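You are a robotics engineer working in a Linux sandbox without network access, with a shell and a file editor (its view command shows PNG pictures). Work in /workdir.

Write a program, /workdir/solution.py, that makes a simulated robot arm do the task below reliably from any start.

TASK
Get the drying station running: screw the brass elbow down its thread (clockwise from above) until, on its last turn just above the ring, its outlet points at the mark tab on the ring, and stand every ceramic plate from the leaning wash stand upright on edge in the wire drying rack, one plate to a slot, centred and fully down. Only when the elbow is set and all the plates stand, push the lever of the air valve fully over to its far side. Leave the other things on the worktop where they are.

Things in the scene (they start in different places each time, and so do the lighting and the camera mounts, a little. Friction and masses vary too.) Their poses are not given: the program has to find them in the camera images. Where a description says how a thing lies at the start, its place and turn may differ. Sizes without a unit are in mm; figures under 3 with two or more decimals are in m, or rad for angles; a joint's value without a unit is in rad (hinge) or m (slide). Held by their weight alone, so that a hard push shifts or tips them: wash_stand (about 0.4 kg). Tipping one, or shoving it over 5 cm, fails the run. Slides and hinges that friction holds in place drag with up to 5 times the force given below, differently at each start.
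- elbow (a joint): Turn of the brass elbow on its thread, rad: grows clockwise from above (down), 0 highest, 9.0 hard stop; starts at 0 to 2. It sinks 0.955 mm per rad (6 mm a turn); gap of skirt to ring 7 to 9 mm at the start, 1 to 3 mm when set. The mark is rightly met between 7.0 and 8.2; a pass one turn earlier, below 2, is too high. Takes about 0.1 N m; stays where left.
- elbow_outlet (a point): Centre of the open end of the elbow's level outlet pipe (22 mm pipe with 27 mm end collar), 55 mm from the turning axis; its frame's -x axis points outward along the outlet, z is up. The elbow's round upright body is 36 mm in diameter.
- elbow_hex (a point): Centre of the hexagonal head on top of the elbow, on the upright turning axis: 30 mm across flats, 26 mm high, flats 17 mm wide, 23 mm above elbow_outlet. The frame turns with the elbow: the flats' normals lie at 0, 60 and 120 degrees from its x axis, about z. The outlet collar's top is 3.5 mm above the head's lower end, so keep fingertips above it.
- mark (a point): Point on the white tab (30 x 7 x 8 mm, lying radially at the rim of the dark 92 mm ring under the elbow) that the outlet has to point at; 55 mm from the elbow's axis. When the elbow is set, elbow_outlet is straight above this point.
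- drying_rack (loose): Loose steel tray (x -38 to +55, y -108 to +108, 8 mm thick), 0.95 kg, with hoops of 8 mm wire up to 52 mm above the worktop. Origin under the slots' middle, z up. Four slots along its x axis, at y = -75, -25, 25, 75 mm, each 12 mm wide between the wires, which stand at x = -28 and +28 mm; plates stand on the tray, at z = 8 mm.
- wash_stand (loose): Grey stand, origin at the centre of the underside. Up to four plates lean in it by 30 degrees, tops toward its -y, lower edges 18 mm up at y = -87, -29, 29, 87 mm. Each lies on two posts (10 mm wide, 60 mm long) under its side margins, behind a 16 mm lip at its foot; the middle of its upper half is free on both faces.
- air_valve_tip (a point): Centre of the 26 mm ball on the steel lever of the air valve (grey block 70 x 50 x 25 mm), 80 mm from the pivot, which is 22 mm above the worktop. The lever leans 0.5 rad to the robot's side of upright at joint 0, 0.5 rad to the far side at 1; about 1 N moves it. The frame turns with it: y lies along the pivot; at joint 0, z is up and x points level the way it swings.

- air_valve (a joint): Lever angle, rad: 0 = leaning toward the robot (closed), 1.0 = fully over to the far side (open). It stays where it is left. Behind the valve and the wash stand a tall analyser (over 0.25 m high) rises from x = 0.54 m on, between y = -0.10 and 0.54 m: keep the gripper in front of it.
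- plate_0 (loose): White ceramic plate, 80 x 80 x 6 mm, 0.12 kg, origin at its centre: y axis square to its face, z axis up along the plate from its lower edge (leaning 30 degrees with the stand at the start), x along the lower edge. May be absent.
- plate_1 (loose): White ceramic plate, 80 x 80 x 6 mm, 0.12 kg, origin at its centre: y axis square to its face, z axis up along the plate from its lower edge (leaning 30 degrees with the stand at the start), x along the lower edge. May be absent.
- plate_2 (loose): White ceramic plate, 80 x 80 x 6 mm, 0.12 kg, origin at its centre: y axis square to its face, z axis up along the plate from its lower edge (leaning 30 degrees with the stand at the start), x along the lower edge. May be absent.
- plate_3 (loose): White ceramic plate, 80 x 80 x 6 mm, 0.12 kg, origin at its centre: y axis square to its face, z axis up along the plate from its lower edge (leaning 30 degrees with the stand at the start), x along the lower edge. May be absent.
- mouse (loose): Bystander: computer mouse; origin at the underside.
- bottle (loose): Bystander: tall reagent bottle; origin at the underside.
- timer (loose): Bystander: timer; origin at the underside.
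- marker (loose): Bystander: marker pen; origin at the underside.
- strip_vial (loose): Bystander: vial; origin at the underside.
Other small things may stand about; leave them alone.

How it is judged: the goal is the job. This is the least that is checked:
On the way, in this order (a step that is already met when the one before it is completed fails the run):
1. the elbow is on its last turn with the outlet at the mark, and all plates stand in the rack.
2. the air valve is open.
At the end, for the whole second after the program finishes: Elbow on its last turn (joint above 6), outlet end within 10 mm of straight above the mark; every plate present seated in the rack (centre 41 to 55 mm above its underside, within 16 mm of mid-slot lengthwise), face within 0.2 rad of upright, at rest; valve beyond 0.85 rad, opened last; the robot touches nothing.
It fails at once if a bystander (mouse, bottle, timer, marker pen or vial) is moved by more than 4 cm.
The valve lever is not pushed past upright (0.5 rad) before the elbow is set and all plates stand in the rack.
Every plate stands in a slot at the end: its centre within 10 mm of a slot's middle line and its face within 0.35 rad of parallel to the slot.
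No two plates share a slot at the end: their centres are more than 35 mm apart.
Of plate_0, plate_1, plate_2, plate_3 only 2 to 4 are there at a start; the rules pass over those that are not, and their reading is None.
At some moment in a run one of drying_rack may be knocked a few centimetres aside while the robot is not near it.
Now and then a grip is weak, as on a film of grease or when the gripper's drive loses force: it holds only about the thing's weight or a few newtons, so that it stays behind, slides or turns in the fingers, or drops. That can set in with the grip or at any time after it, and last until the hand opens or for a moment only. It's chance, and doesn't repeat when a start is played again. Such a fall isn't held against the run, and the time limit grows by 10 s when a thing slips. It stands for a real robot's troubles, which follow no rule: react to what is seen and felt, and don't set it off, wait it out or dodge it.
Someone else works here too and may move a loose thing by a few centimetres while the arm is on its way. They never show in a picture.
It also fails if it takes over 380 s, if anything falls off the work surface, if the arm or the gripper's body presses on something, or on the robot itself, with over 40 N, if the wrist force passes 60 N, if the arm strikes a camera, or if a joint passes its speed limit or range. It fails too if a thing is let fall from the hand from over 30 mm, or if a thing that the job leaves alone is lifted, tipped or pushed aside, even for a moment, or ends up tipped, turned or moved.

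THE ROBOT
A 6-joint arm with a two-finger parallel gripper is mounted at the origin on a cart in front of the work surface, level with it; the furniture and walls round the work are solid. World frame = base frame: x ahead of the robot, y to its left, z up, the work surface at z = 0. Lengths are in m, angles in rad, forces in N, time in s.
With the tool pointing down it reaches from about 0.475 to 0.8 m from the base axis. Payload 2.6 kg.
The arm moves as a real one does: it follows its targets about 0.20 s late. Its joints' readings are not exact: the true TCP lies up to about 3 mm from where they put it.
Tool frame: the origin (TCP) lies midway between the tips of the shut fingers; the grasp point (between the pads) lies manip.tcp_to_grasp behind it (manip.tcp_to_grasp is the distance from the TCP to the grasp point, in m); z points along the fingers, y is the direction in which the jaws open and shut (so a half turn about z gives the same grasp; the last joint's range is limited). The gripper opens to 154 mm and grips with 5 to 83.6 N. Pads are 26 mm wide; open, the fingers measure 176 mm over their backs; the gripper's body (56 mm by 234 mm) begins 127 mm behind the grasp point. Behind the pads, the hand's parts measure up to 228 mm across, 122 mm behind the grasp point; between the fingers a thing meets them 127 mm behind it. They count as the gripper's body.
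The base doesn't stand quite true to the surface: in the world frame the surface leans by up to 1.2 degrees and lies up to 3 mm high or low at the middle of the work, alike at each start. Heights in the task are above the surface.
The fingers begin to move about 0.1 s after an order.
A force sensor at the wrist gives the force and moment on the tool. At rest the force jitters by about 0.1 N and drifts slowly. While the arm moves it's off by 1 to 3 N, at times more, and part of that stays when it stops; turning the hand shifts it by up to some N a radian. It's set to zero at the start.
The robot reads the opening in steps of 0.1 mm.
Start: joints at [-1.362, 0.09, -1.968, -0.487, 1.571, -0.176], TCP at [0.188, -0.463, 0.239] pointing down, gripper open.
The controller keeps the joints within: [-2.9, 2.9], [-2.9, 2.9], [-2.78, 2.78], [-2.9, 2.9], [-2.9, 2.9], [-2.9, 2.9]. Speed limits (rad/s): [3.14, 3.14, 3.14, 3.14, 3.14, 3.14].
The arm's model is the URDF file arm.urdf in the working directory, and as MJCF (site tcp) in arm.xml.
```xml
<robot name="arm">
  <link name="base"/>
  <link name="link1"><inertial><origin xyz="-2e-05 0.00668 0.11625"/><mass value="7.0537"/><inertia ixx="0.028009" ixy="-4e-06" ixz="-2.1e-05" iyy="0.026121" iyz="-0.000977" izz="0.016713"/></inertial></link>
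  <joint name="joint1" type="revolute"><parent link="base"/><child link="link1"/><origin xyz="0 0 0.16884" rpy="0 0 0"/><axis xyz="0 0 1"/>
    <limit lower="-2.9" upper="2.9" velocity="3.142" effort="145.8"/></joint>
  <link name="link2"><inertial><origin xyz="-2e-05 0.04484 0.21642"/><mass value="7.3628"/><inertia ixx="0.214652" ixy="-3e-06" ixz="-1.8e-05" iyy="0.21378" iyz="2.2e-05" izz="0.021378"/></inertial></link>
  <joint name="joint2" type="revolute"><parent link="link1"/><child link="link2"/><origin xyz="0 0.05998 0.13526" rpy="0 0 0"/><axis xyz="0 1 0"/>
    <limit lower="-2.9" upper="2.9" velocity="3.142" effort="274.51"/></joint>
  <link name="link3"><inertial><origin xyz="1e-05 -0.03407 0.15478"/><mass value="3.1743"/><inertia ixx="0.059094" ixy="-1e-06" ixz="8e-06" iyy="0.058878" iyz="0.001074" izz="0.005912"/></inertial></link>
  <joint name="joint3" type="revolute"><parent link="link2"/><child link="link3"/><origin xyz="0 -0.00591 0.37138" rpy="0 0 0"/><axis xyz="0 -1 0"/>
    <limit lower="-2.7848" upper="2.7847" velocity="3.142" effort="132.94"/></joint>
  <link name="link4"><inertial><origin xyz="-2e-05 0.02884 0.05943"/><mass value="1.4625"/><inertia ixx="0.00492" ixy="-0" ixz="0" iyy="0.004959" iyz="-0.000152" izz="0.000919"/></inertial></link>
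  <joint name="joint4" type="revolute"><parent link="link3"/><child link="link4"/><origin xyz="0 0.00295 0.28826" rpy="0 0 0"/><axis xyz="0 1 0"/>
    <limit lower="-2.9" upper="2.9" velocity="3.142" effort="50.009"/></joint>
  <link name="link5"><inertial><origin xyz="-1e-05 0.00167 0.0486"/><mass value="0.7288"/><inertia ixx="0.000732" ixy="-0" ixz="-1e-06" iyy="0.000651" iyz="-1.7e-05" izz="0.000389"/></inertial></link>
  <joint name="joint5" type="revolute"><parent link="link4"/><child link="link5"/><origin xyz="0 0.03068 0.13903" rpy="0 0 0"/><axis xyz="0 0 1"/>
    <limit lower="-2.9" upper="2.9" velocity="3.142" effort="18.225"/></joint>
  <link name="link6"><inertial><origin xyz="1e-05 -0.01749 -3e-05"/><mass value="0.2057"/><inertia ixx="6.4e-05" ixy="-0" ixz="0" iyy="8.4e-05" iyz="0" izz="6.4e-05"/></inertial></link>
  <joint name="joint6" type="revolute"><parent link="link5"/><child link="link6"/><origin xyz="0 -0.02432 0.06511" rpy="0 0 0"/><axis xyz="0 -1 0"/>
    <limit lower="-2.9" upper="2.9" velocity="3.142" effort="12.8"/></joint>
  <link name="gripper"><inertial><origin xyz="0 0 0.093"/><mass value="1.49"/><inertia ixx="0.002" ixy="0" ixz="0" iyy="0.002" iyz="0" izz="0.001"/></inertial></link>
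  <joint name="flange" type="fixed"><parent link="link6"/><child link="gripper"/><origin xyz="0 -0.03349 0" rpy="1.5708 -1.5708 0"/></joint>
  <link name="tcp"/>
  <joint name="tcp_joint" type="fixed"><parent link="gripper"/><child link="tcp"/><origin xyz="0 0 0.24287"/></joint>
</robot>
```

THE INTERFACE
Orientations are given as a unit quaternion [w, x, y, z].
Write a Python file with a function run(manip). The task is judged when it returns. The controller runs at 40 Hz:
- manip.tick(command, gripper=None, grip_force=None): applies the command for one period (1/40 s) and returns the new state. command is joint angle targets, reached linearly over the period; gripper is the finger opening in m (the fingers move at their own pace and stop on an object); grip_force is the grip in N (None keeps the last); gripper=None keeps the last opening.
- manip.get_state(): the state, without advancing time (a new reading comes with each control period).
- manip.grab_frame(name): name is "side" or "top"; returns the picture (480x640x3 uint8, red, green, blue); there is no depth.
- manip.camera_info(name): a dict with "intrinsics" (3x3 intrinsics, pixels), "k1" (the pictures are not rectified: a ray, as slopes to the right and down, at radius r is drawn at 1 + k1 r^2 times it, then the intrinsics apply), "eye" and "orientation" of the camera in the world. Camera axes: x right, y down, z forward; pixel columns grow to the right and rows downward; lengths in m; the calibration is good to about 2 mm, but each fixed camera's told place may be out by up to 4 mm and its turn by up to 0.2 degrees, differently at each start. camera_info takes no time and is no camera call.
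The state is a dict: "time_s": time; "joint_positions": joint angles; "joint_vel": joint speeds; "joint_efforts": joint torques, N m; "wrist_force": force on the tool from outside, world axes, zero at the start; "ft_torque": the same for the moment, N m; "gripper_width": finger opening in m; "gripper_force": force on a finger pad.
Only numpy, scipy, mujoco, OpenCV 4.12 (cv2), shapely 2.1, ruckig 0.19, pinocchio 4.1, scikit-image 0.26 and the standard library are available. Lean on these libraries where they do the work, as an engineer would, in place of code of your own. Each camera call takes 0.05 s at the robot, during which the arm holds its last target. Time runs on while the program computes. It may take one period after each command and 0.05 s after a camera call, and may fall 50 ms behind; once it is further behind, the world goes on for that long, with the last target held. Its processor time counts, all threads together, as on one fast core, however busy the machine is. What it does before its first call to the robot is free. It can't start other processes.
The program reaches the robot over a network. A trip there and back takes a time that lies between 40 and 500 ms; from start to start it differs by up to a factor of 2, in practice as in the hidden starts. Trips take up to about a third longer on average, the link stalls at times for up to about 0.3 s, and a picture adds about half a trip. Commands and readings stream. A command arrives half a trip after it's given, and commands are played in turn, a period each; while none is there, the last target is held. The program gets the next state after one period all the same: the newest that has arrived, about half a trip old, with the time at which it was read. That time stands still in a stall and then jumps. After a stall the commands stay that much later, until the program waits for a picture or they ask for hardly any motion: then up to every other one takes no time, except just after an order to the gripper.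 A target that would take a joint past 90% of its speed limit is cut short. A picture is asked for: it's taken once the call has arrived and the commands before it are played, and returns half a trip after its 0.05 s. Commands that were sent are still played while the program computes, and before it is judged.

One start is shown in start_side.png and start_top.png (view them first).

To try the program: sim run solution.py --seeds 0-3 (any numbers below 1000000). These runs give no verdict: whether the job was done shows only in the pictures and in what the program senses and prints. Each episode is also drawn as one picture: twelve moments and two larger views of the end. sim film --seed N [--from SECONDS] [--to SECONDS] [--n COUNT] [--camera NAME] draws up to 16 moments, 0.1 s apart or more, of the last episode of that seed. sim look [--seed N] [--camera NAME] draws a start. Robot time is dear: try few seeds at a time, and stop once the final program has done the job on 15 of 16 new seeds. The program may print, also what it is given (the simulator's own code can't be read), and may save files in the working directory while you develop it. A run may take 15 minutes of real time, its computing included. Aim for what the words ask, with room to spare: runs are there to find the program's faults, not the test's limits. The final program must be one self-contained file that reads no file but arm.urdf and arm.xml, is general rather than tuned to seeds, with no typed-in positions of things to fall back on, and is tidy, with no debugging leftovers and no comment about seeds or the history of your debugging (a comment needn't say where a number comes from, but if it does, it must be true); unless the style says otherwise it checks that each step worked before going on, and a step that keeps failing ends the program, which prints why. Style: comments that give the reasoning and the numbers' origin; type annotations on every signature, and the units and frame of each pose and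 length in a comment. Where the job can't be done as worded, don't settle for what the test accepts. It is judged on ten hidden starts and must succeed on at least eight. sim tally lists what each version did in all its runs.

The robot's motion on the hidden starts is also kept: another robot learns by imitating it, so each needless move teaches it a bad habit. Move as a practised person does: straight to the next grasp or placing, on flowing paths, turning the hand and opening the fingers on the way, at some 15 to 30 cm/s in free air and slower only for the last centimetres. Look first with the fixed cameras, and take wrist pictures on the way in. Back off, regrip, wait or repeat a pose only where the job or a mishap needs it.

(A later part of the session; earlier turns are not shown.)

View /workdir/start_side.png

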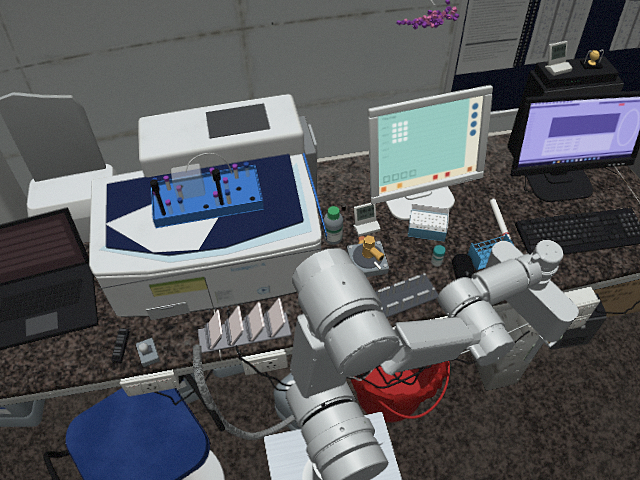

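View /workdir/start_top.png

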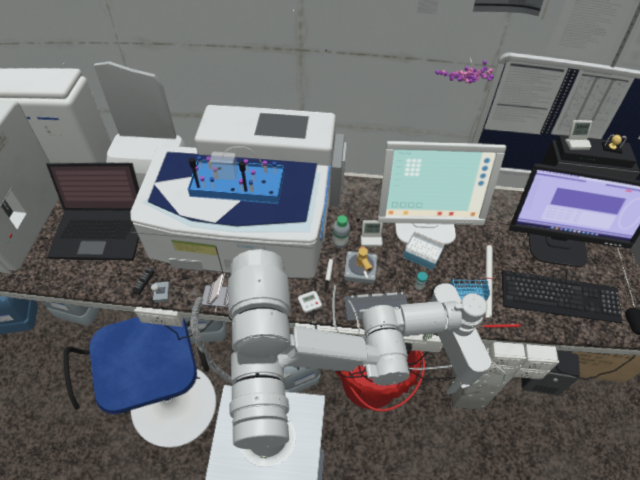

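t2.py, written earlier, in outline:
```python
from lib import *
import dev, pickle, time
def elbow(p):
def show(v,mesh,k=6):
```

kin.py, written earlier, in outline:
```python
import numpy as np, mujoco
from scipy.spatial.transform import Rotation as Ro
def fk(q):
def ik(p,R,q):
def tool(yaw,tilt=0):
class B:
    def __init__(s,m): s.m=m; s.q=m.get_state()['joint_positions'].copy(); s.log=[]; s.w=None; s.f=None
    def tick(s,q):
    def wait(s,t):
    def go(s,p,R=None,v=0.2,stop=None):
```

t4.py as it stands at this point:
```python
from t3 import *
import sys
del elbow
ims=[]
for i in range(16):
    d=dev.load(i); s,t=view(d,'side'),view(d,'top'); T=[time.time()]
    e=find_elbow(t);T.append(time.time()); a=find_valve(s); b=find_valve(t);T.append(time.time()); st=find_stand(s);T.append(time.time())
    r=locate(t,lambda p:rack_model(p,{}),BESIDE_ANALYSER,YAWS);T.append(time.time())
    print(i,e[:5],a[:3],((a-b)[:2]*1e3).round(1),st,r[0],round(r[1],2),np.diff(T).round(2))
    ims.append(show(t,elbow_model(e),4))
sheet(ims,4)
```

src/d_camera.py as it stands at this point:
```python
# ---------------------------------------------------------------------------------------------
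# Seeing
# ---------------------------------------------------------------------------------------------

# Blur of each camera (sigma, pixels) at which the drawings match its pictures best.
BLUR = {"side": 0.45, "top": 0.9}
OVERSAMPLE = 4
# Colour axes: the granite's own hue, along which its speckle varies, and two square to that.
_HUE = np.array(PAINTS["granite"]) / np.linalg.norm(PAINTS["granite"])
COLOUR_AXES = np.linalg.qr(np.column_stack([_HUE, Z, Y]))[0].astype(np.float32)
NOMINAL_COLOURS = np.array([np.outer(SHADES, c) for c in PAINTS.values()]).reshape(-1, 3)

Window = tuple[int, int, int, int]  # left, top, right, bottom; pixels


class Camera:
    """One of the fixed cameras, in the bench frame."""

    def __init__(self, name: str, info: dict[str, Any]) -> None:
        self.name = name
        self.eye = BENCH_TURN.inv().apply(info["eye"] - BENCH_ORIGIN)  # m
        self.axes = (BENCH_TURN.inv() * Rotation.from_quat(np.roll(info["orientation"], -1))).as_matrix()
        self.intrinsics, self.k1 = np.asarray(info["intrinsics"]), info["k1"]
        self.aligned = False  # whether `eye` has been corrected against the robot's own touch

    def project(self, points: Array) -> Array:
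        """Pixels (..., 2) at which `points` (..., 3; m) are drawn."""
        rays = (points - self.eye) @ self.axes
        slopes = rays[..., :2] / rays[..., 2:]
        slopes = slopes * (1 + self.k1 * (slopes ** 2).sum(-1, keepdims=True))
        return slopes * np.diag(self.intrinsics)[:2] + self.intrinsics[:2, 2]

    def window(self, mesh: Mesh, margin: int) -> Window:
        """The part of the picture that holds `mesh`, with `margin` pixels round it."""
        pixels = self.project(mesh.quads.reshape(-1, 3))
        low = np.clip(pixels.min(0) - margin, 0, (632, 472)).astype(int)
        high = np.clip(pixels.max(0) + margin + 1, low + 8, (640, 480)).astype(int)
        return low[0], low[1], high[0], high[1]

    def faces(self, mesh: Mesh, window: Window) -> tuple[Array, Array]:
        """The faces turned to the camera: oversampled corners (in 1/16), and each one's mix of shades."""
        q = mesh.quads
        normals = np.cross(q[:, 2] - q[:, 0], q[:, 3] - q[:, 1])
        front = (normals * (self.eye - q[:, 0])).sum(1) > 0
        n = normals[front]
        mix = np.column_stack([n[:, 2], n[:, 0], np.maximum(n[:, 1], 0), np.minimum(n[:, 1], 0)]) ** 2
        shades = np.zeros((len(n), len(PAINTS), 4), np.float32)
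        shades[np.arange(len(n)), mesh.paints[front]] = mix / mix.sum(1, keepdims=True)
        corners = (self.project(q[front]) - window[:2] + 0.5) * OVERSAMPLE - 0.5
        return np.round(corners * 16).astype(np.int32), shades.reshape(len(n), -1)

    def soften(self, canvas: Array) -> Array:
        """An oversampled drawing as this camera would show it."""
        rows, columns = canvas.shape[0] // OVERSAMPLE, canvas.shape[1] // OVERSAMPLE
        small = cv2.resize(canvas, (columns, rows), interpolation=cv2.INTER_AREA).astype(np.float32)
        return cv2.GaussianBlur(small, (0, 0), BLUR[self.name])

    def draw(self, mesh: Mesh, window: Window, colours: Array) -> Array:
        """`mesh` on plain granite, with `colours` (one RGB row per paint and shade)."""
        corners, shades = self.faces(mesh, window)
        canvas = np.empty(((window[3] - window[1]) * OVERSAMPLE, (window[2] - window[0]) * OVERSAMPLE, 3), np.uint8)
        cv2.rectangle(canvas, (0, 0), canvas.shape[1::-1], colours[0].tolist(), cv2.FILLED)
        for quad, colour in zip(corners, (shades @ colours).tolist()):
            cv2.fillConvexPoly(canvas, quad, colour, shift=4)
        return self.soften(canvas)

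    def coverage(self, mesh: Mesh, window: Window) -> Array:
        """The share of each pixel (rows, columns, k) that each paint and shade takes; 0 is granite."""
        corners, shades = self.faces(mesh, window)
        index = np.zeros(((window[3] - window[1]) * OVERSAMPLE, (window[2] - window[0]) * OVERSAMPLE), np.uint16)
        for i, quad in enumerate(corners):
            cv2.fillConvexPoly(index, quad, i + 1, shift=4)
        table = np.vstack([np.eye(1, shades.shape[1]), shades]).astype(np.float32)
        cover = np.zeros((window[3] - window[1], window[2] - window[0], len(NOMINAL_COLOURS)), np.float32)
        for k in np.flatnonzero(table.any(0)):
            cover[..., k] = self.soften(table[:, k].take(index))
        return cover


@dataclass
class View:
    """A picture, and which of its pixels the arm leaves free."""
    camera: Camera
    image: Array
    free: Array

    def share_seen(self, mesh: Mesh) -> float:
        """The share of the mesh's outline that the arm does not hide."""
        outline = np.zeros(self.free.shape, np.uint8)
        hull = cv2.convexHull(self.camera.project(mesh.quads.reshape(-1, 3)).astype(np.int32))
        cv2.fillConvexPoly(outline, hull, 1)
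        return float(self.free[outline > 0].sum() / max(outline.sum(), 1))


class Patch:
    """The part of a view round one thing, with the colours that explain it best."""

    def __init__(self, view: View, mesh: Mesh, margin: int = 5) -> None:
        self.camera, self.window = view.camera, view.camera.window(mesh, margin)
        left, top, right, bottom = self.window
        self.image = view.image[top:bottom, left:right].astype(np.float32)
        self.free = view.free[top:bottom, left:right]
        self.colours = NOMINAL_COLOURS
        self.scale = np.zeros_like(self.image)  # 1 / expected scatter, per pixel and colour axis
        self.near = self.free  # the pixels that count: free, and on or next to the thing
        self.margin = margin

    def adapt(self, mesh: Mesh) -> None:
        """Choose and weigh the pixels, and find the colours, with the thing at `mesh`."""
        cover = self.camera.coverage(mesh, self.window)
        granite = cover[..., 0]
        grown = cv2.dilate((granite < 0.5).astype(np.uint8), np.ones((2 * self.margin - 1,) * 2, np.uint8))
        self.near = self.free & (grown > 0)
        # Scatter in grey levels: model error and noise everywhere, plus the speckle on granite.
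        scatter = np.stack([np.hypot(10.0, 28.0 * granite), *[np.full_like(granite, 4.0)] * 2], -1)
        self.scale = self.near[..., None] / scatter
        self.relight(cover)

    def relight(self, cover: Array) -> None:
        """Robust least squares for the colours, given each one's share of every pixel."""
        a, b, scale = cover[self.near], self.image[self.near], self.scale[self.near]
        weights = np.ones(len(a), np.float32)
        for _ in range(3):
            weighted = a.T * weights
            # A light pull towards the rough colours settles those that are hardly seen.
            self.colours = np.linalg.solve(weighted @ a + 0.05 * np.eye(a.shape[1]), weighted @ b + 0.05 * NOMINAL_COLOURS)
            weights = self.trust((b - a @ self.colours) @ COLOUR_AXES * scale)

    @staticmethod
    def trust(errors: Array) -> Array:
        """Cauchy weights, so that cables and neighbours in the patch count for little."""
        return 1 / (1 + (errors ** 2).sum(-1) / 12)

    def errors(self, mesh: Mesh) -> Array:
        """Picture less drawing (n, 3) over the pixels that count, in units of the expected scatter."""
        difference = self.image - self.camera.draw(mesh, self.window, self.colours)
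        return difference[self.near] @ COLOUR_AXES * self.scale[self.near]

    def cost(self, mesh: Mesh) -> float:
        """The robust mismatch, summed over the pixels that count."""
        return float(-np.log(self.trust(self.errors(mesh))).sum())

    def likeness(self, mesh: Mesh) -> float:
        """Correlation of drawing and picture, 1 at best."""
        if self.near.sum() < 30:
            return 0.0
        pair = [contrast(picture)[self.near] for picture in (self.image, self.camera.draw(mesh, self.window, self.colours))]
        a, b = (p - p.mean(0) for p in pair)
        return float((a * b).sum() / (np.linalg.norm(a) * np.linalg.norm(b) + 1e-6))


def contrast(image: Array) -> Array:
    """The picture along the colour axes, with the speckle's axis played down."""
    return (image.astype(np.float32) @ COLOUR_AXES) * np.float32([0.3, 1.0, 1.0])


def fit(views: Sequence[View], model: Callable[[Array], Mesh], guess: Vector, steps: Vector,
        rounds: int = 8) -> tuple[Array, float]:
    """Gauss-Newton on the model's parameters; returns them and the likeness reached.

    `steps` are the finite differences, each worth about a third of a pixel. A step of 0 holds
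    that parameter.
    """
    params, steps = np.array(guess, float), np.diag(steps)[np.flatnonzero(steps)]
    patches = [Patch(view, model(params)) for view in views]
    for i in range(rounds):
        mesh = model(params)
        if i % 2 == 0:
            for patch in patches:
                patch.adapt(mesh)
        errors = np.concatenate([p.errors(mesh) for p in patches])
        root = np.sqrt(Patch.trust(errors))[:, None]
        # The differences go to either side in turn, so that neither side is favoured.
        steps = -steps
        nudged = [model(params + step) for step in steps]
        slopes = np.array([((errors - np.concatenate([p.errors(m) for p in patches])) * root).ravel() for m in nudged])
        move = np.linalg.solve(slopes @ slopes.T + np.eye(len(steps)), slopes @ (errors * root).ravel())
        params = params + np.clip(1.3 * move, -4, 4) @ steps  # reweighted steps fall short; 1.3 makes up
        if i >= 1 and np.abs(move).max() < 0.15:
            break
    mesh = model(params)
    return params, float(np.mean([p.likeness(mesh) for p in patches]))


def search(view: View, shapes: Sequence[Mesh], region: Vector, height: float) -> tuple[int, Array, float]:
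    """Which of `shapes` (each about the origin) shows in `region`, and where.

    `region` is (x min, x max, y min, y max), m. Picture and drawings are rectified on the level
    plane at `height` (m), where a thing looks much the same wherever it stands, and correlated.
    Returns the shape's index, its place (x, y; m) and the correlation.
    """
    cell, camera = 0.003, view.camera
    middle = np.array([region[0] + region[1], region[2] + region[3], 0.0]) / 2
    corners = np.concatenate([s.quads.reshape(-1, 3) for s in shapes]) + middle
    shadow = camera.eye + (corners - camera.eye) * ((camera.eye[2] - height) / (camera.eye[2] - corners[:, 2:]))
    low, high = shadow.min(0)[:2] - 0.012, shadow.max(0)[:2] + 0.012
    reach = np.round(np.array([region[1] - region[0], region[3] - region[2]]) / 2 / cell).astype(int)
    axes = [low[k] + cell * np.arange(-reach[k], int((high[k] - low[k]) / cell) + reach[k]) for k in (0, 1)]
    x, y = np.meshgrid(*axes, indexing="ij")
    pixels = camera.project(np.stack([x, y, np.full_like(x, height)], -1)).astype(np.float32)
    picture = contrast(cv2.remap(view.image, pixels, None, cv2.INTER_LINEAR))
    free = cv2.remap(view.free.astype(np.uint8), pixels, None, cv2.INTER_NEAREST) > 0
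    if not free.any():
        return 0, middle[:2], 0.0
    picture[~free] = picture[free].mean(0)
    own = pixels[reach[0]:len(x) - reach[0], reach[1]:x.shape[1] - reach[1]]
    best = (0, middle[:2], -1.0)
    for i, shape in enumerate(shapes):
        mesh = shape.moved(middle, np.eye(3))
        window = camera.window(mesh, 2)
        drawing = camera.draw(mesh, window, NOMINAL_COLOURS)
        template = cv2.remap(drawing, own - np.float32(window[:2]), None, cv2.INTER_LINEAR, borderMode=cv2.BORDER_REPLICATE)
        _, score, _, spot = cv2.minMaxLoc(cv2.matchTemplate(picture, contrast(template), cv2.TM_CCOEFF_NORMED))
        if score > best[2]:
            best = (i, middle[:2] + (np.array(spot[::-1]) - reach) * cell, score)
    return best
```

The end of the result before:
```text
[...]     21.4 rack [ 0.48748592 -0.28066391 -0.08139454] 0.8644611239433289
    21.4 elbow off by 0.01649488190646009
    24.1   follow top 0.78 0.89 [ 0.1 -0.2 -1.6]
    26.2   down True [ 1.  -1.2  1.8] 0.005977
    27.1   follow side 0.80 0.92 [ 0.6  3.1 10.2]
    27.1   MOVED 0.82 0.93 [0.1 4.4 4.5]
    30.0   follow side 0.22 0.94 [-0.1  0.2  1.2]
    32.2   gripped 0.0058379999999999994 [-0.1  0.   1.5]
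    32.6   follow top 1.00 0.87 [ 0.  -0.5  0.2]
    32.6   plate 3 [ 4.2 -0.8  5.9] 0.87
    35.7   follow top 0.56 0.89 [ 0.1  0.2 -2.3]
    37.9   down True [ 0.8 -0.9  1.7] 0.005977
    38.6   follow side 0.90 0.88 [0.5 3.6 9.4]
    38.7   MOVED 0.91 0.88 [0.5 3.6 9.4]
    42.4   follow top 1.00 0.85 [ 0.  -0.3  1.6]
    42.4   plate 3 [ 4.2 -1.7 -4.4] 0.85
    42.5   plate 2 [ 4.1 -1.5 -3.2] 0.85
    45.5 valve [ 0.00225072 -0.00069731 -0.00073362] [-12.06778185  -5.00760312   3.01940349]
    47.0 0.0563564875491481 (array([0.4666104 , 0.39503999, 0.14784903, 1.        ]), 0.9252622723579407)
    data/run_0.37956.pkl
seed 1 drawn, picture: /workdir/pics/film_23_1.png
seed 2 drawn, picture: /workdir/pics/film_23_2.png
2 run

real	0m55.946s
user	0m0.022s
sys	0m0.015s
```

```bash
cd /workdir; cat > ana.py <<'E'
from t2 import *
del elbow
import kin
class FM:
    def __init__(s,r): s.r=r
    def camera_info(s,n): return s.r['info'][n]
    def get_state(s): return s.r['log'][0][3]
def loadrun(k):
    r=pickle.load(open(f'/workdir/data/run_{k}.pkl','rb')); a=Arm(FM(r)); V=[]
    for p in r['pics']:
        a.state=dict(a.state,gripper_width=p['w']); a.opening=p['w']; c=a.cameras[p['name']]
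        V.append(View(c,p['img'],a.free_pixels(c,p['q'],r['log'][max(p['i']-1,0)][0])))
    return r,a,V
def trace(k,t0,t1,step=2):
    r,a,V=loadrun(k)
    for q,g,f,s in r['log'][::step]:
        if t0<=s['time_s']<=t1:
            a.state=s; fe=a.felt()
            print('%.2f'%s['time_s'],(a.forward(q)[0]*1e3).round(1),(fe[:3]*1e3).round(1),fe[3:].round(2),s['wrist_force'].round(1),s['ft_torque'].round(2),g,f,round(s['gripper_width']*1e3,1),round(s['gripper_force'],1))
def pics(k,idx=None,n=3,z=2):
    r,a,V=loadrun(k); ims=[]
    for i,p in enumerate(r['pics']):
        if idx is None or i in idx:
            im=cv2.resize(p['img'][225:375,120:470],None,fx=z,fy=z,interpolation=cv2.INTER_CUBIC); cv2.putText(im,'%d %s %.1f'%(i,p['name'],p['t']),(5,20),0,.7,(255,255,0),2); ims.append(im)
    sheet(ims,n)
E
python -c "
from ana import *
pics('0.37956',[2,3,4,5,6,7,8,9,10,11],2)
trace('0.37956',19.5,22.5,3);trace('0.37956',25,26.8,2);trace('0.37956',43.5,46.5,3)"
```

View /tmp/a.png

```text
19.57 [472.8 157.7  82.7] [473.1 139.6 114.2] [-0.01  0.52 -0.  ] [-0.4  0.2  0.3] [-0.77  0.    0.01] 0.05 30.0 50.0 0.0
19.62 [472.8 160.3  78.2] [473.2 140.9 112.1] [-0.01  0.52 -0.  ] [-0.2 -0.4 -0.1] [-0.78  0.   -0.01] 0.05 30.0 50.0 0.0
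19.68 [472.8 162.9  73.8] [473.1 142.6 109. ] [-0.01  0.52 -0.  ] [-0.2 -0.5  0.4] [-0.79  0.02  0.  ] 0.05 30.0 50.0 0.0
19.78 [472.9 165.2  69.7] [472.8 146.3 102.2] [-0.01  0.52  0.  ] [-0.6 -0.1  0.5] [-0.79  0.04  0.01] 0.05 30.0 50.0 0.0
19.85 [472.9 167.   66.6] [472.7 149.   97.5] [-0.01  0.52  0.  ] [-1.  -0.4 -0.2] [-0.79  0.02  0.01] 0.05 30.0 50.0 0.0
19.92 [472.9 168.   64.8] [472.7 151.5  93. ] [-0.01  0.52  0.  ] [-1.1  0.8 -0.5] [-0.78  0.02  0.02] 0.05 30.0 50.0 0.0
19.98 [472.9 168.5  64. ] [472.7 153.7  89.2] [-0.01  0.52  0.  ] [-0.5 -0.2  0.1] [-0.79  0.04 -0.  ] 0.05 30.0 50.0 0.0
20.08 [472.9 168.6  63.9] [472.9 157.6  82.6] [-0.01  0.52  0.  ] [-0.6  0.3  0.2] [-0.78  0.02  0.01] 0.05 30.0 50.0 0.0
20.16 [472.9 168.6  63.9] [472.9 160.2  78. ] [-0.01  0.52  0.  ] [-0.1  0.6  0.3] [-0.79  0.01 -0.  ] 0.05 30.0 50.0 0.0
20.24 [472.9 168.6  63.9] [472.9 162.9  73.2] [-0.01  0.52  0.  ] [ 0.1  0.6 -0.4] [-0.78  0.02 -0.  ] 0.05 30.0 50.0 0.0
20.32 [472.9 168.6  63.9] [472.7 165.   69.5] [-0.01  0.52  0.  ] [-0.1  0.4  0.3] [-0.8   0.02  0.01] 0.05 30.0 50.0 0.0
20.38 [472.9 168.6  63.9] [472.7 166.5  67. ] [-0.01  0.52  0.  ] [-0.3  0.5 -0.5] [-0.79  0.02  0.  ] 0.05 30.0 50.0 0.0
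20.45 [472.9 168.6  63.9] [472.7 167.4  65.5] [-0.01  0.52  0.  ] [-0.3  0.5  0.1] [-0.79  0.02  0.02] 0.0 25.0 50.0 0.0
20.52 [472.9 168.6  63.9] [472.8 168.   64.7] [-0.01  0.52  0.  ] [-0.5  0.3 -0.3] [-0.79  0.01  0.  ] 0.0 25.0 50.0 0.0
20.60 [472.9 168.6  63.9] [473.  168.3  64.4] [-0.01  0.52 -0.  ] [-0.2  0.6 -0.1] [-0.79  0.01  0.01] 0.0 25.0 50.0 0.0
20.68 [472.9 168.6  63.9] [473.1 168.4  64.3] [-0.01  0.52 -0.  ] [-0.1  0.5 -0. ] [-0.78  0.03  0.01] 0.0 25.0 50.0 0.0
20.76 [472.9 168.6  63.9] [473.1 168.4  64.2] [-0.01  0.52 -0.  ] [-0.3  0.4  0.1] [-0.79  0.02 -0.01] 0.0 25.0 41.6 0.0
20.84 [472.9 168.6  63.9] [473.1 168.5  64.1] [-0.01  0.52 -0.  ] [-0.3  0.1 -0.1] [-0.79  0.01  0.02] 0.0 25.0 23.1 0.0
20.89 [472.9 168.6  63.9] [473.  168.3  64. ] [-0.01  0.52 -0.  ] [-0.4 -1.2 -0.3] [-0.98  0.02 -0.02] 0.0 25.0 10.8 0.0
20.98 [472.9 168.6  63.9] [472.7 168.5  63.7] [-0.01  0.52  0.  ] [ 0.2  0.6 -0.7] [-0.88  0.01  0.01] 0.0 25.0 5.8 25.0
21.47 [472.9 168.6  63.9] [472.8 168.5  63.8] [-0.01  0.52  0.  ] [-0.6  0.4 -1.3] [-0.96  0.03  0.  ] 0.0 25.0 5.8 24.9
21.52 [472.9 168.4  64.1] [472.9 168.5  63.8] [-0.01  0.52  0.  ] [-0.3  0.1 -1.2] [-0.98  0.01 -0.01] 0.0 25.0 5.8 24.9
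21.62 [472.9 167.8  65.2] [472.8 168.5  63.8] [-0.01  0.52  0.  ] [-0.3  0.5 -1.2] [-0.96  0.03  0.02] 0.0 25.0 5.8 24.9
21.68 [472.9 166.3  67.9] [472.9 168.5  63.8] [-0.01  0.52  0.  ] [-0.4  0.4 -0.6] [-0.95  0.02  0.02] 0.0 25.0 5.8 24.9
21.77 [472.8 163.4  72.8] [472.8 168.5  63.8] [-0.01  0.52  0.  ] [-0.2  0.1 -1. ] [-0.98  0.03  0.01] 0.0 25.0 5.8 24.9
21.82 [472.8 159.1  80.3] [472.8 168.5  63.8] [-0.01  0.52  0.  ] [ 0.  0. -1.] [-0.96  0.03  0.  ] 0.0 25.0 5.8 24.9
21.92 [472.7 153.3  90.4] [472.8 168.5  63.8] [-0.01  0.52  0.  ] [ 0.1 -0.  -1.1] [-0.97  0.02 -0.  ] 0.0 25.0 5.8 24.9
21.99 [472.6 146.3 102.5] [472.8 168.5  63.8] [-0.01  0.52  0.  ] [ 0.   0.1 -0.9] [-0.95 -0.    0.01] 0.0 25.0 5.8 24.9
22.06 [472.5 138.5 115.8] [471.3 168.5  63.8] [-0.02  0.52  0.01] [ 1.  -0.6 -2. ] [-1.07 -0.02 -0.01] 0.0 25.0 5.8 24.9
22.10 [472.5 129.7 128.9] [469.6 168.5  64.6] [-0.01  0.52  0.01] [-0.2 -0.8 -2.6] [-1.46 -0.05  0.02] 0.0 25.0 5.8 24.9
22.20 [472.8 118.8 139.8] [467.  166.9  70.8] [-0.01  0.53  0.01] [-0.6  0.4 -1.5] [-1.2  -0.01  0.01] 0.0 25.0 5.8 24.9
22.28 [473.4 104.7 147.5] [466.1 162.6  78.9] [-0.01  0.53  0.02] [-1.2 -0.5 -2.1] [-1.09  0.05  0.05] 0.0 25.0 5.8 24.9
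22.37 [474.4  87.3 152. ] [467.  156.9  90.7] [-0.01  0.53  0.01] [ 1.1  0.2 -1.2] [-0.92 -0.02  0.01] 0.0 25.0 5.8 24.9
22.43 [475.6  67.8 154.3] [467.3 151.9  99.9] [-0.01  0.53  0.01] [-0.6 -0.1 -1.4] [-0.95 -0.01 -0.  ] 0.0 25.0 5.8 24.9
22.46 [476.9  47.6 155.9] [467.6 148.9 105.5] [-0.01  0.53  0.01] [-0.6  0.5 -1. ] [-0.88 -0.    0.01] 0.0 25.0 5.8 24.9
25.03 [ 493.8 -206.2   95.9] [ 496.  -207.5  132.3] [-0.08 -0.   -0.  ] [-0.8  1.4 -2.4] [ 0.03  0.01 -0.  ] 0.0 6.0 6.0 6.0
25.06 [ 493.8 -206.2   92.4] [ 496.  -207.5  129.6] [-0.08 -0.   -0.  ] [-0.9  0.8 -2.1] [ 0.03  0.02 -0.01] 0.0 6.0 6.0 6.0
25.06 [ 493.8 -206.2   88.9] [ 496.  -207.5  129.6] [-0.08 -0.   -0.  ] [-0.9  0.8 -2.1] [ 0.03  0.02 -0.01] 0.0 6.0 6.0 6.0
25.06 [ 493.8 -206.2   85.3] [ 496.  -207.5  129.6] [-0.08 -0.   -0.  ] [-0.9  0.8 -2.1] [ 0.03  0.02 -0.01] 0.0 6.0 6.0 6.0
25.22 [ 493.8 -206.2   81.8] [ 496.2 -207.6  115.4] [-0.08 -0.   -0.  ] [-0.1  0.9 -1.6] [ 0.02  0.01 -0.02] 0.0 6.0 6.0 6.0
25.28 [ 493.8 -206.2   78.3] [ 496.  -207.5  110.2] [-0.08 -0.   -0.  ] [-0.3  0.4 -1.4] [ 0.   -0.   -0.01] 0.0 6.0 6.0 6.0
25.32 [ 493.8 -206.2   74.8] [ 495.6 -207.3  107.6] [-0.08 -0.   -0.  ] [-0.5  0.  -2.5] [-0.   -0.02 -0.02] 0.0 6.0 6.0 6.0
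25.37 [ 493.8 -206.2   71.2] [ 494.7 -206.7  104. ] [-0.08  0.   -0.  ] [-1.3  0.8 -2.4] [0.04 0.09 0.01] 0.0 6.0 6.0 6.0
25.43 [ 493.8 -206.2   67.9] [ 494.8 -206.7  101. ] [-0.08 -0.   -0.  ] [-0.6  0.8 -1.2] [ 0.03  0.01 -0.01] 0.0 6.0 6.0 6.0
25.48 [ 493.8 -206.2   64.8] [ 495.2 -206.9   98.8] [-0.08 -0.   -0.  ] [-0.8  0.1 -0.2] [ 0.01 -0.02 -0.  ] 0.0 6.0 6.0 6.0
25.52 [ 493.8 -206.2   62.2] [ 495.2 -206.9   96.3] [-0.08 -0.   -0.  ] [-0.4  0.2 -0.1] [ 0.01 -0.    0.  ] 0.0 6.0 6.0 6.0
25.55 [ 493.8 -206.2   60.3] [ 495.  -206.8   94.5] [-0.08 -0.   -0.  ] [-0.4  0.3 -0.9] [0.01 0.02 0.01] 0.0 6.0 6.0 6.0
25.60 [ 493.8 -206.2   59. ] [ 494.6 -206.4   90.9] [-0.08 -0.   -0.  ] [-0.6  0.2 -0.6] [ 0.03  0.03 -0.01] 0.0 6.0 6.0 6.0
25.68 [ 493.8 -206.2   58.4] [ 494.3 -206.3   85.4] [-0.08 -0.   -0.  ] [-0.1  0.4 -1. ] [ 0.02  0.02 -0.  ] 0.0 6.0 6.0 6.0
25.73 [ 493.8 -206.2   58.1] [ 494.3 -206.2   81.9] [-0.08 -0.   -0.  ] [-0.8  0.6 -0.6] [ 0.03  0.   -0.01] 0.0 6.0 6.0 6.0
25.76 [ 493.8 -206.2   58. ] [ 494.3 -206.1   79.5] [-0.08  0.   -0.  ] [ 0.9 -0.1 -0.9] [0.03 0.02 0.01] 0.0 6.0 6.0 6.0
25.81 [ 493.8 -206.2   58. ] [ 494.1 -206.2   76. ] [-0.08 -0.   -0.  ] [-0.3  0.8 -1.1] [0.01 0.02 0.  ] 0.0 6.0 6.0 6.0
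25.88 [ 493.8 -206.2   58. ] [ 493.9 -206.2   70.8] [-0.08 -0.    0.  ] [ 0.5  0.3 -1.7] [ 0.   -0.    0.01] 0.0 6.0 6.0 6.0
25.93 [ 493.8 -206.2   58. ] [ 493.9 -206.    68.1] [-0.08 -0.    0.  ] [ 0.5  0.5 -1.6] [0.03 0.01 0.  ] 0.0 6.0 6.0 6.0
25.98 [ 493.8 -206.2   58. ] [ 493.7 -205.9   64.8] [-0.08 -0.    0.  ] [-0.1  0.4 -1.9] [ 0.02  0.01 -0.  ] 0.0 6.0 6.0 6.0
26.03 [ 493.8 -206.2   58. ] [ 493.7 -205.9   62.5] [-0.08  0.    0.  ] [-0.2  1.1 -1.5] [ 0.06 -0.01  0.01] 0.0 6.0 6.0 6.0
26.08 [ 493.8 -206.2   58. ] [ 493.5 -206.3   60.8] [-0.08 -0.    0.  ] [-0.6 -0.  -1.2] [ 0.    0.02 -0.  ] 0.0 6.0 6.0 6.0
26.12 [ 493.8 -206.2   58. ] [ 493.4 -206.6   59.9] [-0.08 -0.    0.  ] [-0.7 -0.2 -1.6] [-0.02  0.05  0.01] 0.0 6.0 6.0 6.0
26.18 [ 493.8 -206.2   58. ] [ 494.2 -207.    59.8] [-0.08 -0.   -0.  ] [-0.6  0.2  1.6] [0.08 0.14 0.  ] 0.0 6.0 6.0 6.0
26.23 [ 493.8 -206.2   58. ] [ 494.6 -207.2   59.8] [-0.08 -0.   -0.  ] [-1.2  1.   3.6] [ 0.16  0.25 -0.01] 0.0 6.0 6.0 6.0
26.27 [ 493.8 -206.2   58. ] [ 494.9 -207.4   59.8] [-0.08 -0.   -0.  ] [-1.7  1.   5. ] [ 0.22  0.34 -0.  ] 0.03 6.0 6.0 6.0
26.32 [ 493.8 -206.2   58. ] [ 495.  -207.4   59.8] [-0.08 -0.   -0.  ] [-1.9  1.2  5.9] [ 0.22  0.37 -0.01] 0.03 6.0 6.0 6.0
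26.37 [ 493.8 -206.2   58. ] [ 495.  -207.5   59.8] [-0.08 -0.   -0.  ] [-1.7  1.1  5.9] [ 0.22  0.39 -0.01] 0.03 6.0 6.0 6.0
26.37 [ 493.8 -206.2   58. ] [ 495.  -207.5   59.8] [-0.08 -0.   -0.  ] [-1.7  1.1  5.9] [ 0.22  0.39 -0.01] 0.03 6.0 6.0 6.0
26.37 [ 493.8 -206.2   58. ] [ 495.  -207.5   59.8] [-0.08 -0.   -0.  ] [-1.7  1.1  5.9] [ 0.22  0.39 -0.01] 0.03 6.0 6.0 6.0
26.53 [ 493.8 -206.2   58. ] [ 495.2 -207.6   59.8] [-0.08 -0.   -0.  ] [-1.8  1.3  6.7] [0.26 0.41 0.  ] 0.03 6.0 6.0 6.0
26.58 [ 493.8 -206.2   58. ] [ 494.9 -207.4   59.5] [-0.08 -0.   -0.  ] [ 0.2 -0.2  0.1] [-0.   -0.06 -0.  ] 0.03 6.0 7.8 0.0
43.53 [452.8 398.1  83. ] [413.1 396.8  83. ] [0. 0. 0.] [-7.3  0.9  6.1] [-0.05  1.58 -0.06] 0.002 6.0 1.9 3.1
43.60 [458.9 398.8  83. ] [419.8 397.4  83.4] [0. 0. 0.] [-5.4  0.9  4.7] [ 0.15  1.26 -0.04] 0.002 6.0 1.9 2.6
43.69 [463.8 399.3  83. ] [428.3 398.1  83.3] [0. 0. 0.] [-5.1  2.3  3.9] [ 0.14  1.04 -0.04] 0.002 6.0 1.9 2.1
43.77 [467.1 399.7  83. ] [435.8 398.5  83.1] [0. 0. 0.] [-3.9  2.1  3.4] [ 0.22  0.9  -0.02] 0.002 6.0 1.9 1.8
43.80 [468.9 399.9  83. ] [438.2 398.7  83. ] [0. 0. 0.] [-3.1  2.6  2.6] [ 0.25  0.88 -0.01] 0.002 6.0 1.9 1.8
43.80 [470. 400.  83.] [438.2 398.7  83. ] [0. 0. 0.] [-3.1  2.6  2.6] [ 0.25  0.88 -0.01] 0.002 6.0 1.9 1.8
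43.97 [470.9 400.   83. ] [452.9 399.7  82.7] [0. 0. 0.] [-2.6  1.8  1.3] [ 0.48  0.73 -0.01] 0.002 6.0 1.9 1.4
44.05 [471.8 400.1  83. ] [458.6 400.3  82.6] [0. 0. 0.] [-2.6  3.7  0.5] [0.76 0.71 0.01] 0.002 6.0 1.9 1.5
44.12 [472.7 400.2  83. ] [461.1 400.4  82.4] [0. 0. 0.] [-2.8  3.3  0.3] [0.8  0.77 0.  ] 0.002 6.0 1.9 1.5
44.23 [473.6 400.3  83. ] [463.5 399.8  82.2] [0. 0. 0.] [-4.   2.7 -0.6] [ 0.64  0.8  -0.  ] 0.002 6.0 1.9 1.5
44.27 [474.5 400.4  83. ] [464.6 399.7  82.1] [0. 0. 0.] [-3.5  3.3 -0.8] [0.61 0.85 0.02] 0.002 6.0 1.9 1.5
44.38 [475.4 400.4  83. ] [467.2 399.4  82.1] [-0. -0.  0.] [-3.6  2.6 -1.5] [ 0.5   0.85 -0.  ] 0.002 6.0 1.9 1.5
44.43 [476.3 400.5  83. ] [468.4 399.3  82.1] [-0. -0.  0.] [-4.2  2.2 -0.8] [ 0.25  0.87 -0.03] 0.002 6.0 1.9 1.6
44.52 [477.2 400.6  83. ] [469.8 399.4  82.1] [-0. -0.  0.] [-3.6  1.4 -2.3] [ 0.37  0.88 -0.  ] 0.002 6.0 1.9 1.6
44.60 [478.1 400.7  83. ] [470.6 399.5  82. ] [-0. -0.  0.] [-4.   2.3 -3. ] [ 0.34  0.97 -0.01] 0.002 6.0 1.9 1.6
44.67 [479.  400.7  83. ] [471.9 399.5  82.2] [-0. -0.  0.] [-3.9  1.5 -2.9] [ 0.19  0.95 -0.02] 0.002 6.0 1.9 1.7
44.71 [479.9 400.8  83. ] [472.4 399.5  82.3] [-0. -0.  0.] [-3.7  1.2 -2.7] [ 0.16  0.93 -0.02] 0.002 6.0 1.9 1.7
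44.83 [480.7 400.9  83. ] [473.9 399.6  82.4] [-0. -0.  0.] [-4.   0.8 -2.9] [ 0.07  0.97 -0.02] 0.002 6.0 1.9 1.7
44.88 [481.6 401.   83. ] [474.6 399.7  82.4] [-0. -0.  0.] [-4.4  0.5 -2.7] [ 0.03  1.   -0.03] 0.002 6.0 1.9 1.8
44.97 [482.5 401.   83. ] [475.7 399.8  82.5] [-0. -0.  0.] [-4.4  0.1 -3.2] [-0.02  1.01 -0.03] 0.002 6.0 1.9 1.8
45.02 [483.4 401.1  83. ] [476.3 399.9  82.6] [-0. -0.  0.] [-4.8  0.2 -3.3] [-0.06  1.02 -0.05] 0.002 6.0 1.9 1.8
45.12 [484.3 401.2  83. ] [477.7 400.   82.6] [-0. -0.  0.] [-4.1  0.6 -3.2] [-0.09  1.06 -0.03] 0.002 6.0 1.9 1.9
45.20 [485.1 401.3  83. ] [478.6 400.2  82.6] [-0. -0.  0.] [-4.6  0.2 -3.3] [-0.1   1.07 -0.02] 0.002 6.0 1.9 2.0
45.27 [485.7 401.3  83. ] [479.5 400.3  82.7] [-0. -0.  0.] [-4.9 -0.1 -3.7] [-0.1   1.09 -0.02] 0.002 6.0 1.9 2.0
45.34 [486.1 401.3  83. ] [480.2 400.4  82.7] [-0. -0.  0.] [-5.5 -0.3 -2.8] [-0.23  1.41 -0.03] 0.002 6.0 1.9 2.7
45.42 [486.2 401.4  83. ] [480.4 400.5  82.5] [ 0. -0.  0.] [-9.4 -2.3  0.6] [-0.75  2.44 -0.06] 0.002 6.0 2.1 4.7
45.49 [484.3 401.1  82.8] [480.5 400.7  82.3] [ 0. -0.  0.] [-12.8  -3.5   3.4] [-1.08  3.29 -0.08] 0.002 6.0 2.1 6.4
45.49 [480.5 400.6  82.3] [480.5 400.7  82.3] [ 0. -0.  0.] [-12.8  -3.5   3.4] [-1.08  3.29 -0.08] 0.002 6.0 2.1 6.4
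45.65 [480.2 400.6  82.4] [480.8 400.9  81.9] [ 0.   -0.    0.01] [-20.3  -7.3  10.7] [-2.06  5.21 -0.13] 0.002 6.0 2.1 10.2
45.73 [478.8 400.7  83. ] [480.9 401.   81.8] [ 0.   -0.    0.01] [-23.6  -9.3  13.6] [-2.56  6.13 -0.18] 0.002 6.0 2.1 12.0
45.74 [475.4 400.7  84.4] [481.  401.   81.8] [ 0.   -0.    0.01] [-24.1  -9.7  14.4] [-2.65  6.3  -0.17] 0.002 6.0 2.1 12.4
45.87 [469.6 400.8  86.8] [481.1 401.1  81.7] [ 0.   -0.    0.01] [-27.5 -11.   17.6] [-3.13  7.15 -0.18] 0.002 6.0 2.1 14.1
45.92 [462.1 400.9  90. ] [481.1 401.1  81.7] [ 0.   -0.    0.01] [-27.4 -10.9  17.3] [-3.1   7.08 -0.2 ] 0.002 6.0 2.1 13.9
46.02 [454.  401.1  93.4] [481.1 401.1  81.7] [ 0.   -0.    0.01] [-27.3 -10.8  17.7] [-3.08  7.07 -0.2 ] 0.002 6.0 2.1 14.0
46.08 [447.  401.2  96.3] [480.9 401.   81.6] [ 0.   -0.    0.01] [-22.7  -7.5  15.7] [-2.21  5.82 -0.16] 0.002 6.0 2.1 11.6
46.15 [442.  401.3  98.4] [480.6 400.9  81.6] [ 0.   -0.    0.01] [-15.2  -2.5  12.3] [-0.88  3.9  -0.09] 0.002 6.0 2.1 8.1
46.23 [439.3 401.3  99.6] [479.9 399.1  82.3] [-0.   -0.    0.01] [-2.4  0.5  0.2] [ 0.21  1.07 -0.01] 0.002 6.0 1.9 2.6
46.29 [438.4 401.4 100. ] [479.2 396.8  83.9] [-0.01 -0.    0.  ] [ 0.4  0.8 -1.1] [ 0.15 -0.05 -0.02] 0.002 6.0 1.9 0.0
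46.38 [438.3 401.4 100. ] [471.6 396.7  87.8] [-0.01 -0.    0.  ] [ 0.   0.3 -0. ] [ 0.03 -0.03 -0.01] 0.002 6.0 1.9 0.0
46.46 [438.3 401.4 100. ] [462.4 398.   91.1] [-0. -0.  0.] [-0.4 -1.2 -0.2] [ 0.05  0.06 -0.01] 0.002 6.0 1.9 0.0
```

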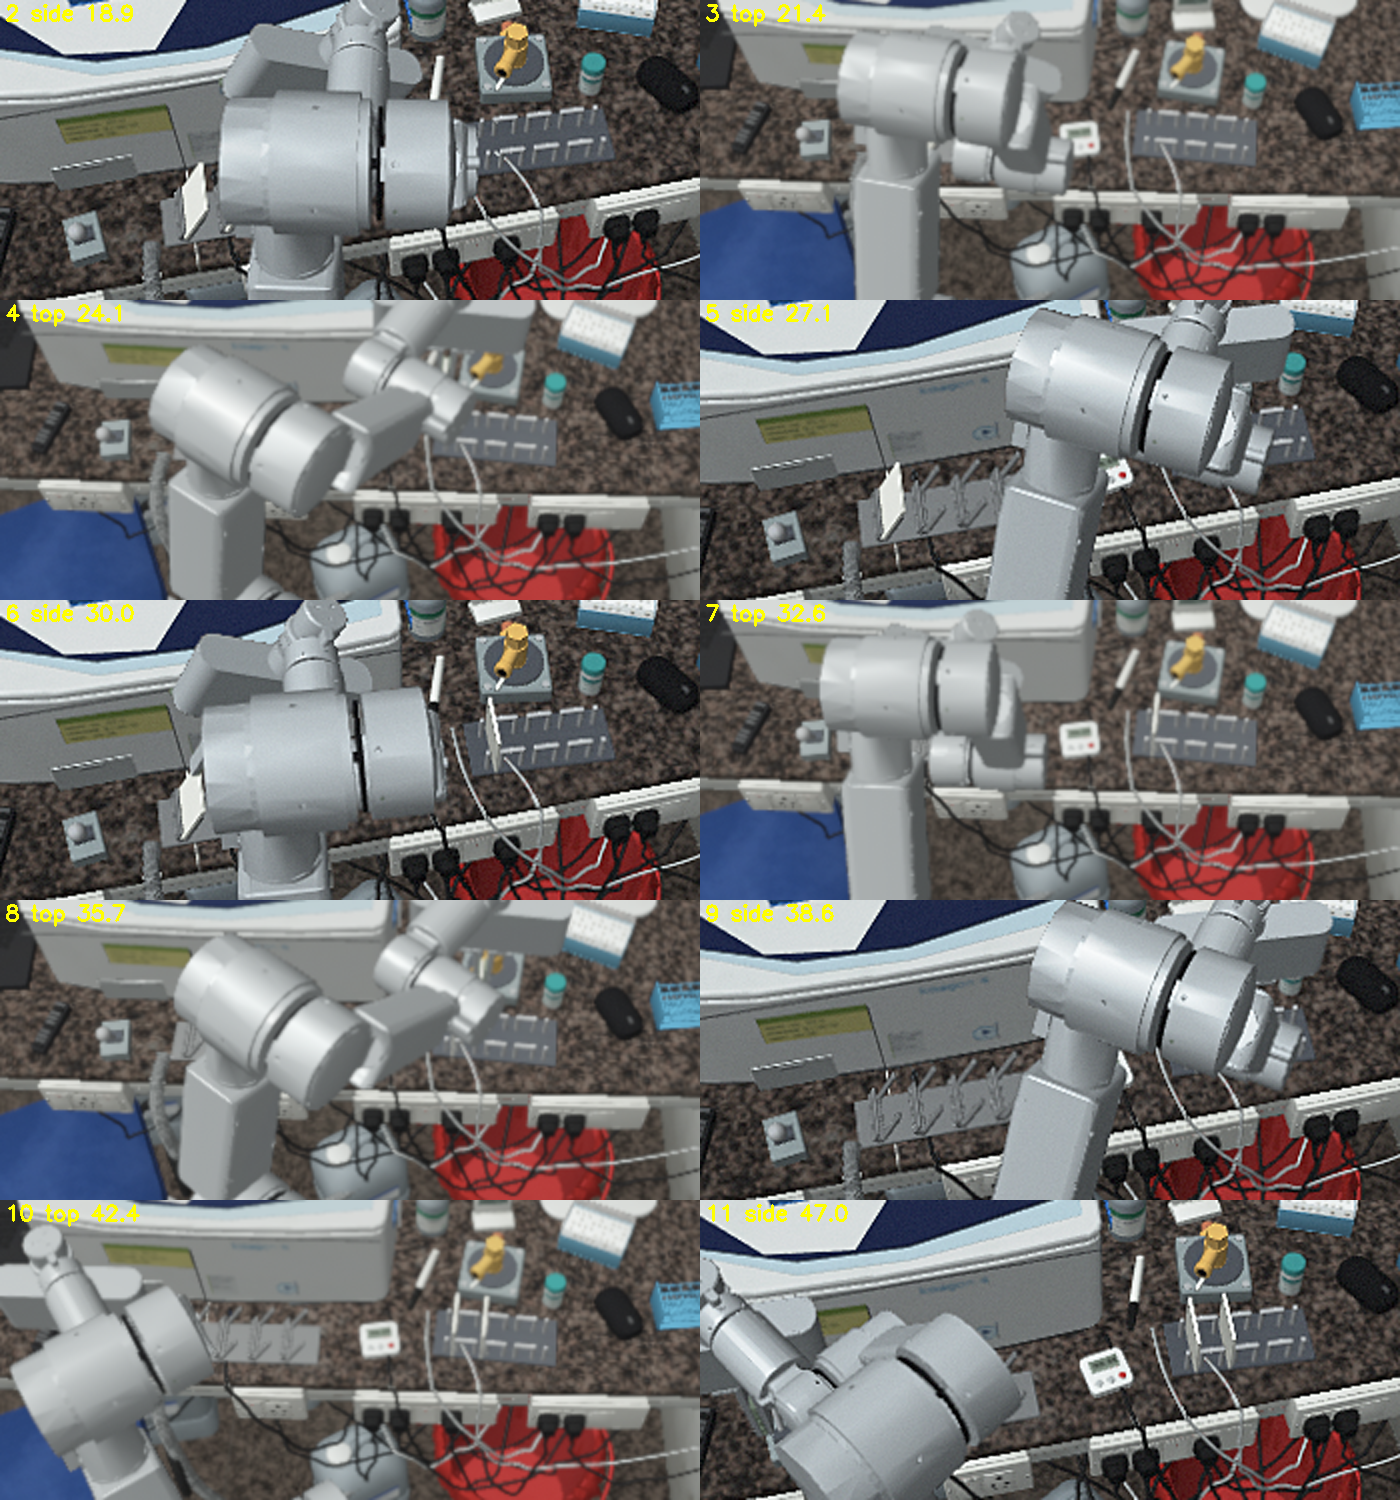

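```bash
cd /workdir; python - <<'E'
s=open('/workdir/src/d_camera.py').read()
old=s[s.index("    if not free.any():"):s.index("        _, score, _, spot")]
new='''    own = pixels[reach[0]:len(x) - reach[0], reach[1]:x.shape[1] - reach[1]]
    templates = []
    for shape in shapes:
        mesh = shape.moved(middle, np.eye(3))
        window = camera.window(mesh, 2)
        drawing = camera.draw(mesh, window, NOMINAL_COLOURS)
        templates.append(contrast(cv2.remap(drawing, own - np.float32(window[:2]), None, cv2.INTER_LINEAR,
                                            borderMode=cv2.BORDER_REPLICATE)))
    # Gaudy neighbours would outshine a grey thing: pixels far outside its colours are blanked too.
    least, most = templates[0].min((0, 1)), templates[0].max((0, 1))
    free &= ((picture > least - 16) & (picture < most + 16))[..., 1:].all(-1)
    if not free.any():
        return 0, middle[:2], 0.0
    picture = np.clip(picture, least - 4, most + 4)
    picture[~free] = picture[free].mean(0)
    best = (0, middle[:2], -1.0)
    for i, template in enumerate(templates):
'''
s=s.replace(old,new).replace("picture, contrast(template), cv2","picture, template, cv2")
open('/workdir/src/d_camera.py','w').write(s)
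E
python t4.py | cut -c1-250; python -c "
from ana import *
for k in ('0.37956','0.38403'):
  r,a,V=loadrun(k); print(search(V[3],[rack_model((0,0,y),{}) for y in YAWS],BESIDE_ANALYSER,.03),locate(V[3],lambda p:rack_model(p,{}),BESIDE_ANALYSER,YAWS))
"
```

```text
0 [ 0.6444 -0.2786 -0.1943  3.1636  3.1992] [0.4467 0.3723 0.1736] [-11.    3.4] (array([0.4581, 0.1603, 0.0691]), {0, 1, 2, 3}) [ 0.4894 -0.2988 -0.1324] 0.92 [0.08 0.05 0.29 0.08]
1 [ 0.6039 -0.2914  0.0143  3.3626  3.0481] [0.4581 0.4428 0.0003] [ 3.6 -9. ] (array([ 0.4545,  0.2509, -0.0048]), {0, 1, 3}) [ 0.4505 -0.2552 -0.0187] 0.89 [0.11 0.09 0.23 0.07]
2 [ 0.6354 -0.2746 -0.1643  3.7283  2.4438] [0.4731 0.4021 0.1484] [-1.  5.] (array([ 0.4797,  0.1723, -0.0121]), {2, 3}) [ 0.4791 -0.2695 -0.0845] 0.82 [0.15 0.07 0.27 0.09]
3 [ 0.646  -0.2607  0.0942  3.0854  2.8395] [0.4723 0.3779 0.0995] [ 2.2 -0.4] (array([ 0.4682,  0.1503, -0.0167]), {0, 1, 2}) [ 0.475  -0.3135 -0.0539] 0.91 [0.13 0.09 0.3  0.09]
4 [ 0.6436 -0.2636 -0.1696  2.5421  2.6   ] [0.448  0.4355 0.0585] [ 0.6 -2.6] (array([0.4601, 0.2285, 0.0547]), {0, 1, 2}) [ 0.4839 -0.3279  0.0782] 0.85 [0.12 0.11 0.32 0.12]
5 [ 0.6298 -0.2494  0.0587  4.4004  2.6577] [ 0.4471  0.4539 -0.099 ] [-2.2  3.7] (array([0.4706, 0.2146, 0.0298]), {0, 1, 2, 3}) [ 0.4853 -0.2988  0.141 ] 0.88 [0.13 0.07 0.2  0.06]
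6 [ 0.6282 -0.2354 -0.0747  3.0145  2.8745] [0.4766 0.4204 0.1652] [ 8.3 -0.9] (array([ 0.473 ,  0.1351, -0.1045]), {0, 1, 2}) [ 0.4812 -0.2625  0.0989] 0.89 [0.07 0.05 0.19 0.07]
7 [ 0.6313 -0.2971 -0.3316  2.5242  3.175 ] [0.463  0.3889 0.1388] [0.8 1.3] (array([ 0.47  ,  0.152 , -0.0481]), {1, 2, 3}) [ 0.472  -0.3088 -0.2061] 0.88 [0.15 0.09 0.34 0.11]
8 [ 0.6381 -0.2921  0.1466  4.3904  3.1289] [0.468  0.3872 0.1508] [ 1.7 -1.2] (array([ 0.4727,  0.1417, -0.0659]), {0, 1, 2}) [ 0.4842 -0.3033  0.0926] 0.91 [0.13 0.09 0.33 0.1 ]
9 [ 0.6207 -0.3021  0.1678  4.5472  3.7646] [ 0.4519  0.3727 -0.1298] [-9.6  3.9] (array([ 0.4651,  0.1601, -0.0756]), {0, 1, 3}) [ 0.786  -0.5182  0.4752] 0.5 [0.09 0.08 0.27 0.12]
10 [ 0.5353 -0.1898 -0.2272  3.3686  3.3029] [0.4625 0.3849 0.0609] [-3.3  3.3] (array([0.4772, 0.1866, 0.0139]), {0, 3}) [ 0.5025 -0.4081 -0.267 ] 0.98 [0.14 0.07 0.27 0.11]
11 [ 0.6378 -0.2587 -0.0664  2.5036  2.6582] [0.4704 0.4068 0.1582] [13.6  5.8] (array([0.4801, 0.1561, 0.031 ]), {0, 2, 3}) [ 0.624  -0.2311  0.2003] 0.32 [0.14 0.06 0.19 0.12]
12 [ 0.6223 -0.3098 -0.0893  2.5718  2.6007] [ 0.4479  0.3825 -0.0965] [-1.9  0.6] (array([ 0.4659,  0.1472, -0.026 ]), {0, 1, 2, 3}) [ 0.4766 -0.2802 -0.1075] 0.8 [0.12 0.07 0.22 0.07]
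13 [ 0.6439 -0.3176 -0.2825  2.3675  2.295 ] [0.468  0.3809 0.1845] [-15.5  -6.8] (array([ 0.475 ,  0.1462, -0.0837]), {1, 2}) [ 0.501  -0.2765 -0.2338] 0.85 [0.11 0.06 0.21 0.09]
14 [ 0.6224 -0.2887  0.2254  3.7228  3.5907] [0.4766 0.4083 0.1212] [ 1.8 -6.5] (array([ 0.4753,  0.1773, -0.0064]), {0, 1, 2, 3}) [ 0.7777 -0.509   0.4153] 0.44 [0.08 0.06 0.2  0.08]
15 [ 0.6428 -0.2464 -0.1813  3.352   2.8003] [ 0.4495  0.4426 -0.2363] [-2.6 -1.9] (array([ 0.4584,  0.2405, -0.0196]), {0, 1}) [ 0.488  -0.3229 -0.0398] 0.88 [0.09 0.08 0.19 0.05]
(2, array([ 0.494, -0.28 ]), 0.6991819739341736) (array([ 0.4952, -0.2794, -0.084 ]), 0.8638815879821777)
(3, array([ 0.449, -0.256]), 0.4970322847366333) (array([ 0.4504, -0.2546, -0.0157]), 0.9130448698997498)
```

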